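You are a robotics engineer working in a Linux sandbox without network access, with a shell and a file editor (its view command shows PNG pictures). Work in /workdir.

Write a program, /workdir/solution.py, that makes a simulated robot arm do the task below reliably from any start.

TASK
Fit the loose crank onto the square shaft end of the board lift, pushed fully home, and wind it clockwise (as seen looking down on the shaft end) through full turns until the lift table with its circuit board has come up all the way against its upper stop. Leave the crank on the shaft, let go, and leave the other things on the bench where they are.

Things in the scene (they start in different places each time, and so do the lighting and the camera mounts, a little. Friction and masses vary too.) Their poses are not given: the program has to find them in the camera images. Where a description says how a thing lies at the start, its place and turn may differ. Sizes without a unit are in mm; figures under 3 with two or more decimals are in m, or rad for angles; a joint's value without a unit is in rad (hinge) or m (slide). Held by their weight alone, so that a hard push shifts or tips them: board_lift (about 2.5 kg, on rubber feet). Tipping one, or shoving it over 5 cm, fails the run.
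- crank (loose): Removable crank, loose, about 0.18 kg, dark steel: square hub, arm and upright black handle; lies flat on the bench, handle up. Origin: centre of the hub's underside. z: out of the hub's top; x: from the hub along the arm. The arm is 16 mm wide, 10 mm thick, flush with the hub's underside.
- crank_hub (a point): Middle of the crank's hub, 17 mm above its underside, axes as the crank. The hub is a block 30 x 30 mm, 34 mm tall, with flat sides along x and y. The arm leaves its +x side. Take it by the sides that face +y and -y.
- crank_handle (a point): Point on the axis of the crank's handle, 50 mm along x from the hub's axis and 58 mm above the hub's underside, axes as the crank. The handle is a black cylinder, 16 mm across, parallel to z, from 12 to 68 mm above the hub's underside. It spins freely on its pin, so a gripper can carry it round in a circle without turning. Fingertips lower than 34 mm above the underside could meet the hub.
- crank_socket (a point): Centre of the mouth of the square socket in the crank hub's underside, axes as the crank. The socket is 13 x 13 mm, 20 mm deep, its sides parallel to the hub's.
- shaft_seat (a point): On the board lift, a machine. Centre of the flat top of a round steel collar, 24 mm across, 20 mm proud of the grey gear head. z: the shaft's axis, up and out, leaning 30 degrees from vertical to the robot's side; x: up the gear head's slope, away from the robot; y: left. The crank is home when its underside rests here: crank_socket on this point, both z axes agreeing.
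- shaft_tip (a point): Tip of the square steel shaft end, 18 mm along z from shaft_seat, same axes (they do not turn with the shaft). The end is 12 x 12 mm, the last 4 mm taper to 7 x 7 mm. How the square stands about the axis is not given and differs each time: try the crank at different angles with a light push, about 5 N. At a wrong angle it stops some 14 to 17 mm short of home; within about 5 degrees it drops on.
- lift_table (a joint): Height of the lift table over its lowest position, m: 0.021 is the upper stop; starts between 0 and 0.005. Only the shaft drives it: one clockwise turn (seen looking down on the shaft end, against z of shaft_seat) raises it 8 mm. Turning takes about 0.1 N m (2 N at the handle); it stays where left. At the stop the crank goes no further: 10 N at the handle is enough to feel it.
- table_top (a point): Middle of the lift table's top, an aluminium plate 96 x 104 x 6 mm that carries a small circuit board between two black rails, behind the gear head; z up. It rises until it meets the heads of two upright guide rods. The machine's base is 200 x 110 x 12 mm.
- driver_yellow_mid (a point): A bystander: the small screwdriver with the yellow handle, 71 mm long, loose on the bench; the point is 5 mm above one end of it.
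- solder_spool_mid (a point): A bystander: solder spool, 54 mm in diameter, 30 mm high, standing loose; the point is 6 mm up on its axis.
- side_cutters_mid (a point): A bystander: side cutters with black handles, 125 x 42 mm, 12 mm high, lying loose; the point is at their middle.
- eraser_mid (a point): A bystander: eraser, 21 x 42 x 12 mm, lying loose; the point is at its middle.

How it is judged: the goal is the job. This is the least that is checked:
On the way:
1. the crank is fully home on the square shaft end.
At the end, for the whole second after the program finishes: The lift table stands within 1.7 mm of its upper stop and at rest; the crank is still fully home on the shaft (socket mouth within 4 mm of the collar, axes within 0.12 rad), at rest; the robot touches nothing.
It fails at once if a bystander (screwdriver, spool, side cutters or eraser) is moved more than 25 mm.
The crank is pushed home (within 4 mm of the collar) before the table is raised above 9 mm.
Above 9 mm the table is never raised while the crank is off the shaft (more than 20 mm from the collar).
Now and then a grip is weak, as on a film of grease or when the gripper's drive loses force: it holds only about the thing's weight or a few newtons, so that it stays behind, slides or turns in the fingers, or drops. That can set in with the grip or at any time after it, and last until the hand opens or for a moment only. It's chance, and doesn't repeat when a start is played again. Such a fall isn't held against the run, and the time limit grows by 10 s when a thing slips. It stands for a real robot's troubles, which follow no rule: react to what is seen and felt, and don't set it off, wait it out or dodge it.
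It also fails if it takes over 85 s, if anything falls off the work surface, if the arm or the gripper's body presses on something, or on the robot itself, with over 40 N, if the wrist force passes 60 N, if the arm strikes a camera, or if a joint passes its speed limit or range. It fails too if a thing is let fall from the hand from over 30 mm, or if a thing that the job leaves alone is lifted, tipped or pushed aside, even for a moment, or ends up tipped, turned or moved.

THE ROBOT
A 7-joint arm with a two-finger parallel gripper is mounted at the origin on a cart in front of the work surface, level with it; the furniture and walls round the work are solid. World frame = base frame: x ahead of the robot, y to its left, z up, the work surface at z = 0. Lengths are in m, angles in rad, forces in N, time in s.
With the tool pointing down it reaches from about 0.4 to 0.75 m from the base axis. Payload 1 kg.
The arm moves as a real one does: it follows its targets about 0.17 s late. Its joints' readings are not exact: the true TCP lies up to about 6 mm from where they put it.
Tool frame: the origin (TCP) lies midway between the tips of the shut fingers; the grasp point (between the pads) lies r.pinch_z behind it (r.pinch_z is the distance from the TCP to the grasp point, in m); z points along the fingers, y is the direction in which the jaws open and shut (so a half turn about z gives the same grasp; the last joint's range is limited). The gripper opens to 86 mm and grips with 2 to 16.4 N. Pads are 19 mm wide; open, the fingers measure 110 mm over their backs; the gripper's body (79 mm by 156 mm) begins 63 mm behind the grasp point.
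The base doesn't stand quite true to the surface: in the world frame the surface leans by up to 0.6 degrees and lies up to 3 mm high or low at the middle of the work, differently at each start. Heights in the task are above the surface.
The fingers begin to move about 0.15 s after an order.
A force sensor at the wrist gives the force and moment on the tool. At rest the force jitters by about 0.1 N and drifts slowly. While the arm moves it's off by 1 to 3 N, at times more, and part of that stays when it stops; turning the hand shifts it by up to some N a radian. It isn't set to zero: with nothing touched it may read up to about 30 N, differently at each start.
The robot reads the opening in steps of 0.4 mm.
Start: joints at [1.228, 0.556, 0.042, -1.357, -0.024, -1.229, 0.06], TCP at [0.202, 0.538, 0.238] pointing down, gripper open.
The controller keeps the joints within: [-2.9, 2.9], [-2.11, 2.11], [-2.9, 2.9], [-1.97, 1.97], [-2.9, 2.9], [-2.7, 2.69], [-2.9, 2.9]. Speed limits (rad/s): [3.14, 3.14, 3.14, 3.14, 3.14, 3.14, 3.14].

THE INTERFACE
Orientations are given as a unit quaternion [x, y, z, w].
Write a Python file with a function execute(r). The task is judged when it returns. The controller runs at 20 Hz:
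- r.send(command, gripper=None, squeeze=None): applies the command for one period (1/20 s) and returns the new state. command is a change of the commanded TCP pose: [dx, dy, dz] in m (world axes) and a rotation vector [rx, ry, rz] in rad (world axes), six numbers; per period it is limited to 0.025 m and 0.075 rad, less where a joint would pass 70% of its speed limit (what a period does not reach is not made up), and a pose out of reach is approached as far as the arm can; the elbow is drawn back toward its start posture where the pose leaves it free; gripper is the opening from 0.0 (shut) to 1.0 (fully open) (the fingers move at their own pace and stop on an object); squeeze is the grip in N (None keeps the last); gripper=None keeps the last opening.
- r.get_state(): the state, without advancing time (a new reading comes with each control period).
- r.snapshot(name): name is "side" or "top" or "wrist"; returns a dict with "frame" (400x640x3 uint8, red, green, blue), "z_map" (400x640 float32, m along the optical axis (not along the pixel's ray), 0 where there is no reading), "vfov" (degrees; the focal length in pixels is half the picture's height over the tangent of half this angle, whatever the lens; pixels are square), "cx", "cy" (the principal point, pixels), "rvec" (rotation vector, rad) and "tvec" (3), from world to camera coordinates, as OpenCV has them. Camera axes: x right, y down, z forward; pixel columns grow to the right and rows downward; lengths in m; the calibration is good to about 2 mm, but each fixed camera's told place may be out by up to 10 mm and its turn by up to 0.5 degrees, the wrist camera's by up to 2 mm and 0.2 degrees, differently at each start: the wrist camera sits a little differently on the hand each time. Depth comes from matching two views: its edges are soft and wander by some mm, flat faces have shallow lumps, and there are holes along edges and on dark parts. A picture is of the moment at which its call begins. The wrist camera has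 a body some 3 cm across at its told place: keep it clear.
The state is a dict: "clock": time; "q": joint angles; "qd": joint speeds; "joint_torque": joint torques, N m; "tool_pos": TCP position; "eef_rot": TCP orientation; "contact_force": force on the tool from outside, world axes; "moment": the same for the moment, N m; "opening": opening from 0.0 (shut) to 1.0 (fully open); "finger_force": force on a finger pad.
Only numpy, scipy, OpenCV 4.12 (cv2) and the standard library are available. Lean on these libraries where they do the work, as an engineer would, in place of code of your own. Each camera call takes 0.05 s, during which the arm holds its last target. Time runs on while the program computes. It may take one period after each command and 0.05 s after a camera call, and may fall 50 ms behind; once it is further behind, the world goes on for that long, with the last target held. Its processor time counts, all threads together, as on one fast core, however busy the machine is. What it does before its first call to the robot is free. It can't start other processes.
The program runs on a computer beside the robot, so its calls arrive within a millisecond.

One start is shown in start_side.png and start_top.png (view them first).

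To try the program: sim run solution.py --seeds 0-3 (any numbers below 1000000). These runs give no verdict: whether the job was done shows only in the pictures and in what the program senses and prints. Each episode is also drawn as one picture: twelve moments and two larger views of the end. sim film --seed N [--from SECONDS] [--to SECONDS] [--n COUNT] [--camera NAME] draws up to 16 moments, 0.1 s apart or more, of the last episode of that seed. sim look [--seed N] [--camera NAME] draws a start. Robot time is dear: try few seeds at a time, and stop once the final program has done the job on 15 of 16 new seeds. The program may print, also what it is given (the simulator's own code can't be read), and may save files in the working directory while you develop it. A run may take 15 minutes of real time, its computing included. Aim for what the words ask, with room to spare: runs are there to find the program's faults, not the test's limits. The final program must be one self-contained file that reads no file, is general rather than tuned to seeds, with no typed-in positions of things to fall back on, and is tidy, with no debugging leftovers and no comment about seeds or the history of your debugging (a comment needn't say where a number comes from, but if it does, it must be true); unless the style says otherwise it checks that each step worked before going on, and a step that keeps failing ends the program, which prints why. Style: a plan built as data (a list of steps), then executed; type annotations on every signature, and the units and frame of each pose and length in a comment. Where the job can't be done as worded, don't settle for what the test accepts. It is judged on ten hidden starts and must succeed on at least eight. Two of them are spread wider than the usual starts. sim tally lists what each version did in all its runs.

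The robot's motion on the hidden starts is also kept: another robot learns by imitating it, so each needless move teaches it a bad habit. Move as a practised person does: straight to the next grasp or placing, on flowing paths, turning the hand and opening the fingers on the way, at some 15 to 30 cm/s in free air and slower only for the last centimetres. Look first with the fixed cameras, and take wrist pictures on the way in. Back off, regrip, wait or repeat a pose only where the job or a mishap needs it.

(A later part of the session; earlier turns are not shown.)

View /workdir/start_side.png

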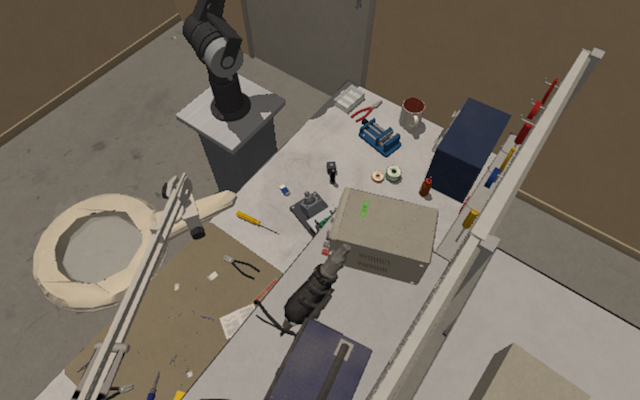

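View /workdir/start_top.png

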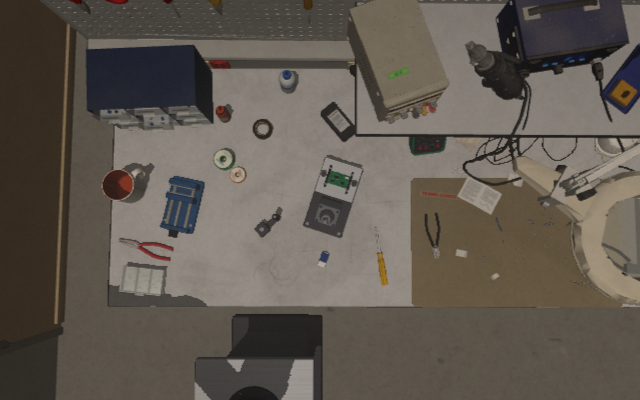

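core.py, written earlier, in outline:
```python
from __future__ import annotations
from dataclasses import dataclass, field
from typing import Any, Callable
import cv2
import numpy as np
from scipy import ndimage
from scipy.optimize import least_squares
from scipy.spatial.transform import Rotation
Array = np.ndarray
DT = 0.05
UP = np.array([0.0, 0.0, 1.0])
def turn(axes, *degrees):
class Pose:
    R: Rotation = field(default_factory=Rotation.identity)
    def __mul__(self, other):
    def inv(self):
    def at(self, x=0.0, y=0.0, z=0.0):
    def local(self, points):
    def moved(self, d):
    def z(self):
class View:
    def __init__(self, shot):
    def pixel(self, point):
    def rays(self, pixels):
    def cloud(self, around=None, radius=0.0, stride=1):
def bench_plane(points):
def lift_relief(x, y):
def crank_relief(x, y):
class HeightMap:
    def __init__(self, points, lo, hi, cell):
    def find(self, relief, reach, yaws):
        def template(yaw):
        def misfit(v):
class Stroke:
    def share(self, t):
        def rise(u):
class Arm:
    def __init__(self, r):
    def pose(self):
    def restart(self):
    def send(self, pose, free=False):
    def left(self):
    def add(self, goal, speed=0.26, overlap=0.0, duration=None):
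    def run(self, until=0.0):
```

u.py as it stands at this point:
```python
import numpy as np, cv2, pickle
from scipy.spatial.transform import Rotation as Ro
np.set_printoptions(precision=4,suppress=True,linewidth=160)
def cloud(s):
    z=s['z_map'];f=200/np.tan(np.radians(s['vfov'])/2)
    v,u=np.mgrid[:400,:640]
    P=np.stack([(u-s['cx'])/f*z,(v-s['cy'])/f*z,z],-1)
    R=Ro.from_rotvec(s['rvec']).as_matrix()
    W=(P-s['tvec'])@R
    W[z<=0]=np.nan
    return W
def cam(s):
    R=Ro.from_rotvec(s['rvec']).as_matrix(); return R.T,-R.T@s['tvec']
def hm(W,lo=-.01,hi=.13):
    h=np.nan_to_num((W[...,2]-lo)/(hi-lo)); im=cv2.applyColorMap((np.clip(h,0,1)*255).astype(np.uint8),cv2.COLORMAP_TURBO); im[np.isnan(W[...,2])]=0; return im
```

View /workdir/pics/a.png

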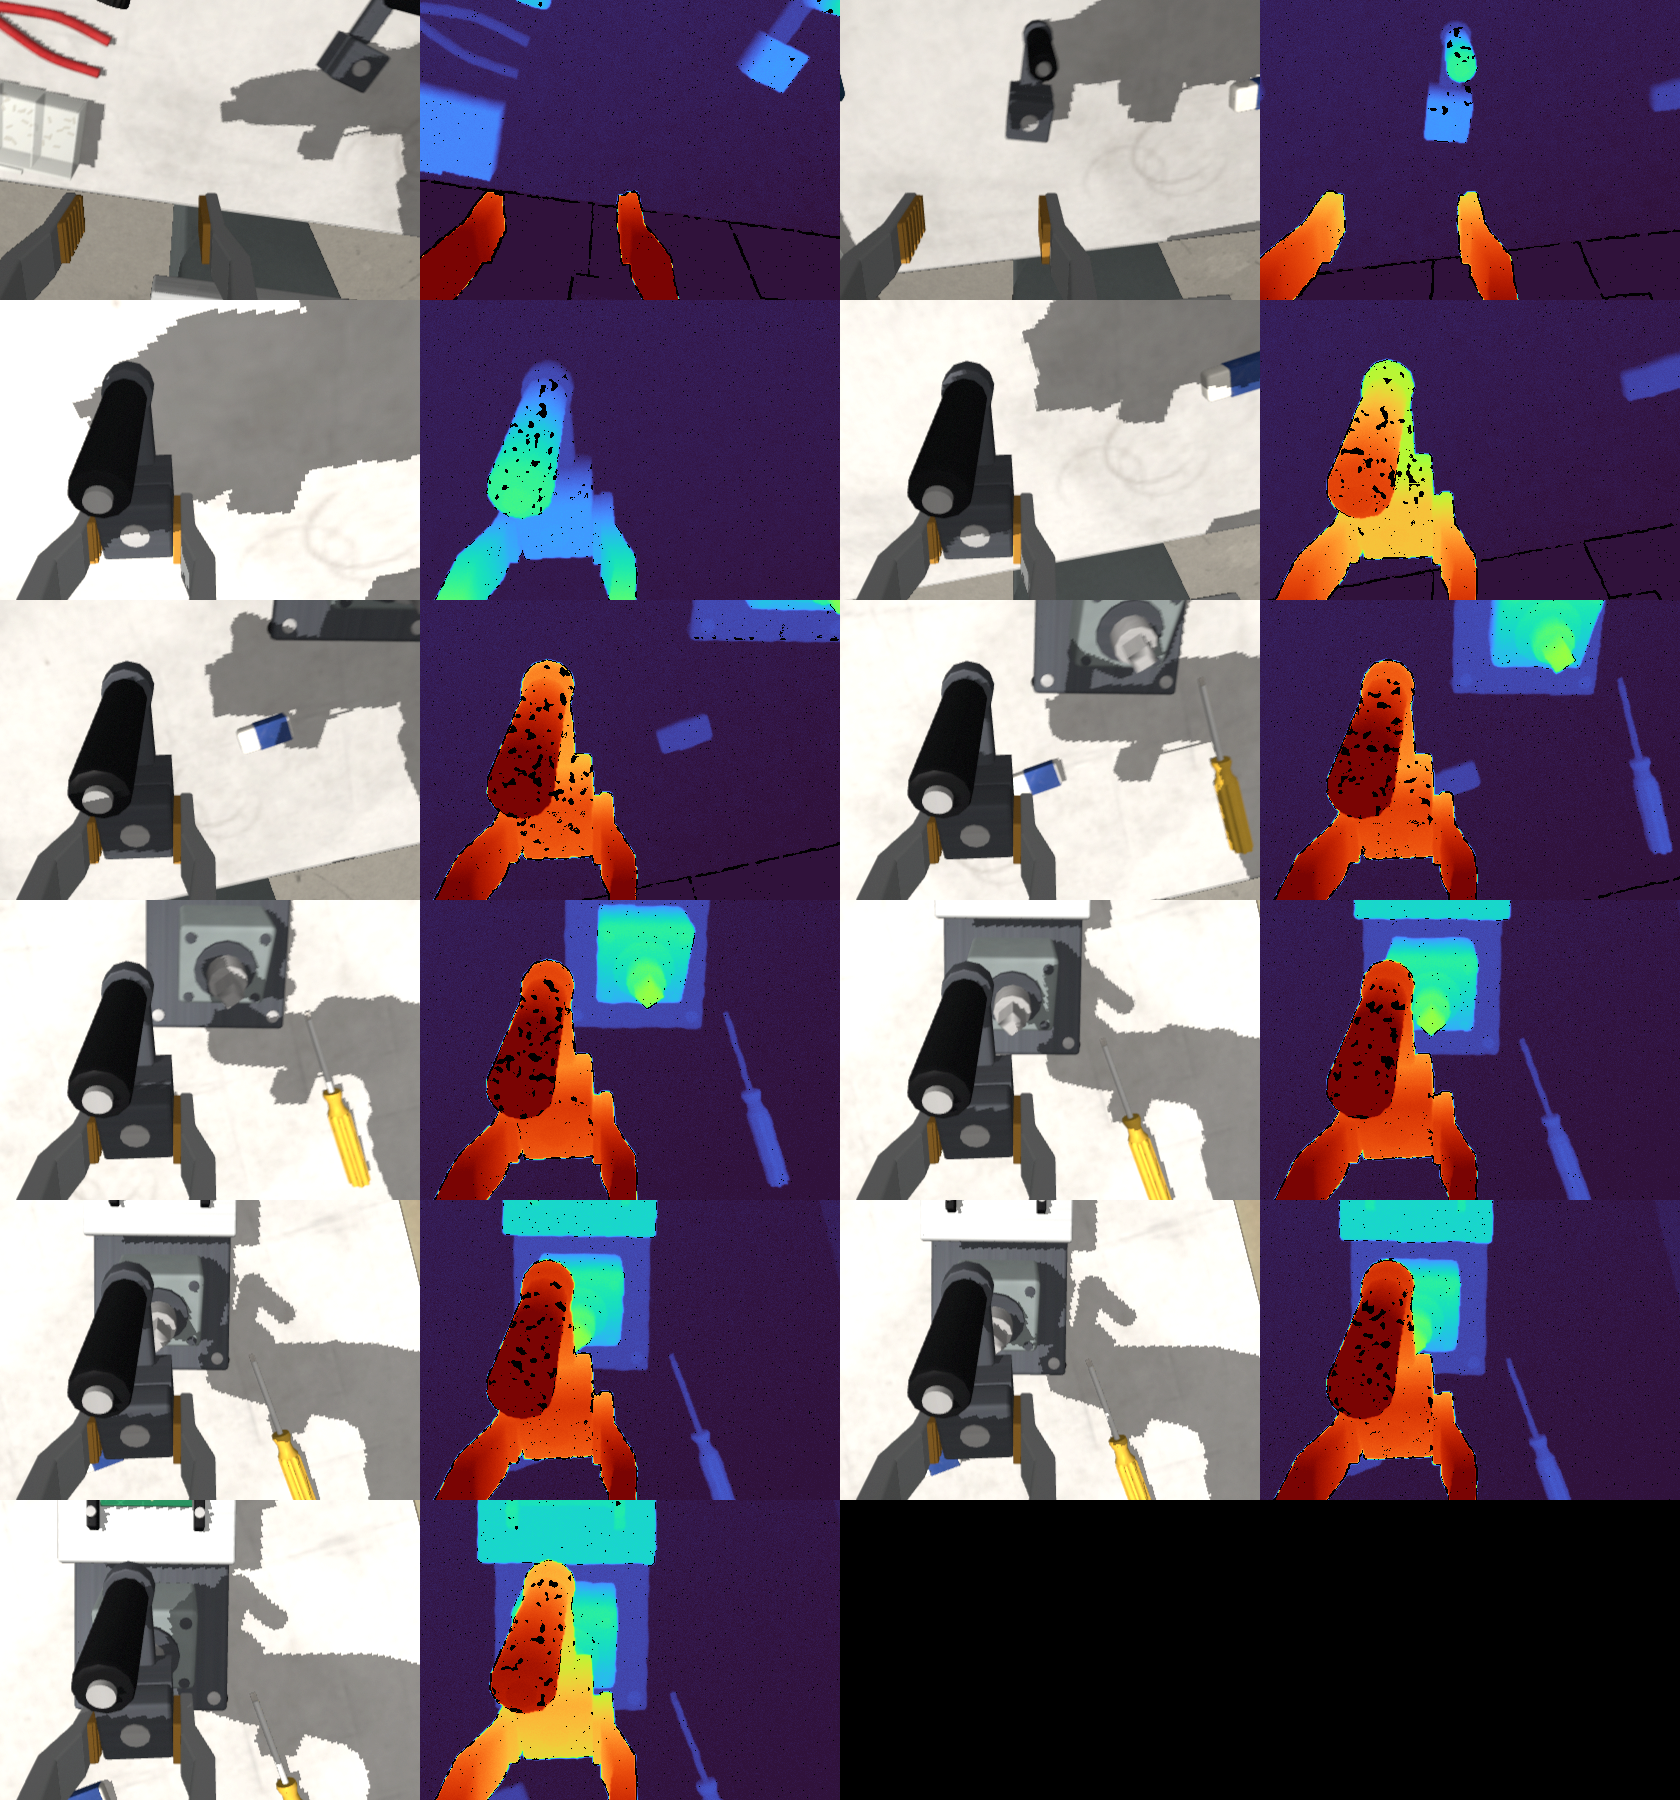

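```bash
cd /workdir; cat > fine.py <<'E'
from core import *
def crank_distance(p):
    def box(c, half):
        q = abs(p - c) - half
        return np.linalg.norm(np.maximum(q, 0), axis=1) + np.minimum(q.max(1), 0)
    def post(radius, z, half):
        q = np.c_[np.hypot(p[:, 0] - 0.050, p[:, 1]) - radius, abs(p[:, 2] - z) - half]
        return np.linalg.norm(np.maximum(q, 0), axis=1) + np.minimum(q.max(1), 0)
    return np.min([box([0, 0, 0.017], [0.015, 0.015, 0.017]), box([0.025, 0, 0.005], [0.025, 0.008, 0.005]), post(0.008, 0.034, 0.034)], 0)

def fit_crank(points, guess):
    P=guess.local(points);P=P[(abs(P[:,1])<.012)&(np.linalg.norm(P-[.02,0,.03],axis=1)<.07)&(P[:,2]>.004)]
    def pose(v): return Pose(v[:3]/1000,turn('Y',v[3]))
    f=least_squares(lambda v:1000*crank_distance(pose(v).local(P)),np.zeros(4),loss='cauchy',f_scale=1.,max_nfev=15,diff_step=None)
    return guess*pose(f.x),f.x,np.mean(abs(f.fun)<2),len(P)

def disc(view, face, radius, search=.005, cell=.00025):
    n=int((radius+search)/cell)+3
    g=np.mgrid[-n:n+1,-n:n+1]*cell
    px=view.pixel(face.p+np.stack([g[0],g[1],0*g[0]],-1)@face.R.as_matrix().T).astype(np.float32)
    im=cv2.GaussianBlur(np.log(cv2.remap(view.grey,px[...,0],px[...,1],cv2.INTER_LINEAR).astype(np.float32)+5),(0,0),1.5)
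    gx,gy=np.gradient(im);nn=np.hypot(gx,gy)+.03;gx/=nn;gy/=nn
    rr=np.hypot(*g)+1e-9;ring=np.exp(-((rr-radius)/.0004)**2);ring/=ring.sum()
    sc=-(cv2.filter2D(gx,-1,(ring*g[0]/rr).astype(np.float32))+cv2.filter2D(gy,-1,(ring*g[1]/rr).astype(np.float32)))*(rr<search)
    i=np.unravel_index(sc.argmax(),sc.shape)
    return np.array([g[0][i],g[1][i]]),sc.max()

def fit_shaft(view, seat, held=None):
    W=view.cloud(seat.p,.05);P=seat.local(W)
    clear=np.ones(len(P),bool) if held is None else crank_distance(held.local(W))>.008
    near=clear&(np.hypot(P[:,0],P[:,1])<.035)&(abs(P[:,2]+.02)<.015)
    face=np.median(P[near,2])
    tip=clear&(np.hypot(P[:,0],P[:,1])<.025)&(abs(P[:,2]-face-.035)<.007)
    if tip.sum()<40: return None
    c=np.median(P[tip,:2],0);d=P[:,:2]-c
    rim=clear&(np.hypot(*d.T)>.023)&(abs(d)<.026).all(1)&(abs(P[:,2]-face)<.004)
    face=np.median(P[rim,2])
    seat=Pose(seat.at(*c,face+.02),seat.R);P=seat.local(W);o=seat.local(view.camera.p)
    slope=(P[:,:2]-o[:2])/(P[:,2:]-o[2]);base=o[:2]-slope*o[2]
    use=clear&(P[:,2]<.022)&(np.minimum(np.linalg.norm(base+slope*.012,axis=1),np.linalg.norm(base-slope*.005,axis=1))<.016)
    P,slope,base=P[use]*1000,slope[use],base[use]*1000
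    def sig(x): return .5+.5*np.tanh(x)
    seen=np.r_[sig((P[:,2]-4)/1.5),sig((P[:,2]+10)/1.5)]
    def misfit(v):
        c,s=np.cos(v[2]),np.sin(v[2]);M=np.array([[c,-s],[s,c]]);b=(base-v[:2])@M;k=slope@M
        square=np.min([abs(b+k*z).max(1)-h for z,h in((2,6),(6,6),(10,6),(14,6),(18,3.5))],0)
        collar=np.min([np.linalg.norm(b+k*z,axis=1)-12 for z in(-12,-6,0)],0)
        return np.r_[sig((v[3]-square)/.6),sig((v[4]-np.minimum(collar,square))/.6)]-seen
    v=min(([0,0,a,0,0] for a in np.radians(np.arange(0,90,15))),key=lambda v:(misfit(v)**2).sum())
    f=least_squares(misfit,v,x_scale=[1,1,.15,1,1],max_nfev=12,ftol=1e-3)
    return Pose(seat.at(*f.x[:2]/1000),seat.R),np.degrees(f.x[2])%90,np.sqrt(np.mean(f.fun**2)),f.x[3:],use.sum()
E
cat > t2.py <<'E'
from u import *; from fine import *; import time
def overlay(p,seat,ang):
    v=View(p);c=v.pixel(seat.p).astype(int);k=6
    im=cv2.resize(np.clip(cv2.getRectSubPix(p['frame'][...,::-1].copy(),(81,81),(float(c[0]),float(c[1])))*1.5,0,255).astype(np.uint8),None,fx=k,fy=k,interpolation=cv2.INTER_CUBIC)
    S=seat*Pose(np.zeros(3),turn('Z',ang));t=np.linspace(0,6.283,40);sq=np.array([[1,1],[1,-1],[-1,-1],[-1,1]])
    for L in (np.c_[.012*np.cos(t),.012*np.sin(t),0*t],np.c_[.02*np.cos(t),.02*np.sin(t),0*t-.017],np.c_[sq*.006,[0]*4],np.c_[sq*.006,[.014]*4]):
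        q=(v.pixel(S.p+S.R.apply(L))-c+40.5)*k-.5;cv2.polylines(im,[np.rint(q).astype(np.int32)],True,(0,0,255),1)
    return im
if __name__=='__main__':
  ims=[]
  log,pics=pickle.load(open('data/ex1.pkl','rb'))
  seat=Pose(np.array([.575,-.225,.08]),turn('ZY',-.7,-30))
  for i in range(3,10):
    t0=time.time();o=fit_shaft(View(pics[i]),seat);print(i,o[0].p*1e3,o[1:],round(time.time()-t0,3))
    if i in(3,4,6,7):ims.append(overlay(pics[i],*o[:2]))
  log,pics=pickle.load(open('data/r3851084813.pkl','rb'))
  seat=Pose(np.array([0.52864252,-0.21494508,0.07563777]),turn('ZY',-16.3,-30))
  G=Pose(np.array([0,0,.025]),turn('YX',15,180))*Pose(np.array([0,0,.0115]))
  for i in range(3,12):
    p=pics[i];v=View(p);T=Pose(p['state']['tool_pos'],Rotation.from_quat(p['state']['eef_rot']));h=T*G.inv()
    t0=time.time();h2,x,good,n=fit_crank(v.cloud(h.at(.02,0,.03),.07,5),h);t1=time.time()
    ds=[disc(v,h2*Pose(np.array([0,0,.034])),r) for r in (.0045,.005,.0055,.006)]
    dc=[disc(v,h2*Pose(np.array([.05,0,.070])),r,.004) for r in (.0035,.004,.0045)]
    print(i,x,round(good,2),n,round(t1-t0,3),[(d[0]*1e3,round(float(d[1]),2)) for d in ds+dc])
    if i in(6,7,8,9):
        o=fit_shaft(v,seat,h2)
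        if o: print('   ',seat.local(o[0].p)*1e3,o[1:]);ims.append(overlay(p,*o[:2]))
  ims+=[ims[0]*0]*(8-len(ims))
  cv2.imwrite('pics/a.png',np.vstack([np.hstack(ims[:4]),np.hstack(ims[4:])]))
E
python3 t2.py
```

View /workdir/pics/a.png

```text
3 [ 570.2289 -226.644    78.127 ] (np.float64(55.23017936848548), np.float64(0.11217199001795737), array([-0.2873, -0.4209]), np.int64(2592)) 0.097
4 [ 568.2361 -227.0796   78.0354] (np.float64(60.072791747854495), np.float64(0.09625254239076216), array([-0.2403, -0.3324]), np.int64(1864)) 0.041
5 [ 568.1912 -227.1326   77.845 ] (np.float64(55.43881041623948), np.float64(0.10163629927200625), array([-0.2137, -0.3266]), np.int64(1866)) 0.056
6 [ 567.8698 -226.8267   77.7053] (np.float64(57.71598809224518), np.float64(0.09332720877164921), array([-0.1625, -0.2989]), np.int64(2911)) 0.079
7 [ 567.7957 -227.1809   77.6916] (np.float64(56.68107083873734), np.float64(0.09184777826423791), array([-0.0593, -0.4309]), np.int64(2530)) 0.061
8 [ 569.5613 -225.9971   77.5084] (np.float64(56.200540607966076), np.float64(0.14811337178637246), array([-0.1946, -0.2004]), np.int64(1667)) 0.064
9 [ 568.4048 -227.6241   78.0291] (np.float64(59.53184706393008), np.float64(0.09297714655945656), array([ 0.038 , -0.3069]), np.int64(1384)) 0.03
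3 [ 4.9805  0.9449  3.9841 -1.2002] 0.96 509 0.018 [(array([-2.75, -1.5 ]), 0.6), (array([-2.75, -2.25]), 0.61), (array([-0.75, -2.  ]), 0.65), (array([-0.75, -2.  ]), 0.77), (array([ 1. , -0.5]), 0.81), (array([ 1.5 , -0.75]), 0.85), (array([ 1.75, -0.75]), 0.7)]
4 [ 4.9457  1.111   4.0688 -1.1139] 0.98 472 0.022 [(array([-3.  , -2.75]), 0.58), (array([-2.5 , -2.25]), 0.52), (array([-0.75, -2.25]), 0.64), (array([-0.5 , -2.25]), 0.76), (array([ 0.75, -0.75]), 0.81), (array([ 1.5, -1. ]), 0.85), (array([ 1.75, -1.  ]), 0.71)]
5 [ 4.9411  1.0198  3.9021 -1.1439] 0.97 458 0.015 [(array([-2.75, -1.5 ]), 0.41), (array([ 1. , -2.5]), 0.47), (array([-0.75, -2.25]), 0.66), (array([-0.75, -2.25]), 0.78), (array([ 0.75, -0.5 ]), 0.87), (array([ 1.25, -0.75]), 0.84), (array([ 1.5 , -0.75]), 0.64)]
6 [ 4.9962  1.0128  4.0172 -1.2015] 0.97 475 0.019 [(array([-3., -2.]), 0.42), (array([ 1.  , -2.25]), 0.46), (array([-0.75, -2.25]), 0.65), (array([-0.5 , -2.25]), 0.78), (array([ 0.75, -0.5 ]), 0.88), (array([ 1.5 , -0.75]), 0.83), (array([ 1.75, -0.75]), 0.62)]
    [-3.8256  0.3901  0.6543] (np.float64(43.93308646905086), np.float64(0.10199775684522294), array([-0.2157, -0.4592]), np.int64(3294))
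7 [ 5.0602  1.1368  4.0126 -1.1855] 0.99 470 0.014 [(array([-3., -2.]), 0.42), (array([ 1. , -2.5]), 0.46), (array([-0.75, -2.25]), 0.65), (array([-0.75, -2.25]), 0.78), (array([ 0.75, -0.75]), 0.87), (array([ 1.25, -0.75]), 0.84), (array([ 1.5 , -0.75]), 0.63)]
    [-4.121   0.3606  0.5904] (np.float64(43.22936628998892), np.float64(0.0959723511158708), array([-0.1269, -0.2734]), np.int64(2764))
8 [ 4.8631  1.037   4.0133 -1.0276] 0.97 484 0.016 [(array([-3.  , -1.75]), 0.41), (array([ 1.25, -2.5 ]), 0.46), (array([-0.75, -2.25]), 0.66), (array([-0.5 , -2.25]), 0.78), (array([ 0.5, -0.5]), 0.87), (array([ 1.25, -0.5 ]), 0.83), (array([ 1.5, -0.5]), 0.63)]
    [-4.1091  0.4436  0.4009] (np.float64(43.173292769867054), np.float64(0.14450901725440854), array([-0.217 , -0.2545]), np.int64(2233))
9 [ 4.9762  1.0722  4.0347 -1.162 ] 0.98 482 0.015 [(array([-3., -2.]), 0.42), (array([ 1. , -2.5]), 0.46), (array([-0.75, -2.25]), 0.66), (array([-0.5 , -2.25]), 0.78), (array([ 0.75, -0.5 ]), 0.87), (array([ 1.5 , -0.75]), 0.84), (array([ 1.75, -0.75]), 0.62)]
    [-4.3158  0.2995  0.3161] (np.float64(41.36817107861254), np.float64(0.11746195381570175), array([-0.148 , -0.3928]), np.int64(1642))
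10 [ 4.796   1.047   4.0612 -0.9453] 0.97 481 0.017 [(array([-2.75, -2.  ]), 0.41), (array([ 1.25, -2.5 ]), 0.46), (array([-0.5 , -2.25]), 0.66), (array([-0.5 , -2.25]), 0.78), (array([ 0.5, -0.5]), 0.87), (array([ 1.25, -0.5 ]), 0.83), (array([ 1.5 , -0.75]), 0.65)]
11 [4.3703 0.4223 4.0578 0.1807] 0.97 477 0.016 [(array([-2.75, -1.75]), 0.41), (array([ 1., -2.]), 0.45), (array([-0.5 , -1.75]), 0.67), (array([-0.5 , -1.75]), 0.79), (array([ 0.5 , -0.75]), 0.87), (array([ 1.  , -0.75]), 0.85), (array([ 1.25, -0.75]), 0.65)]
```

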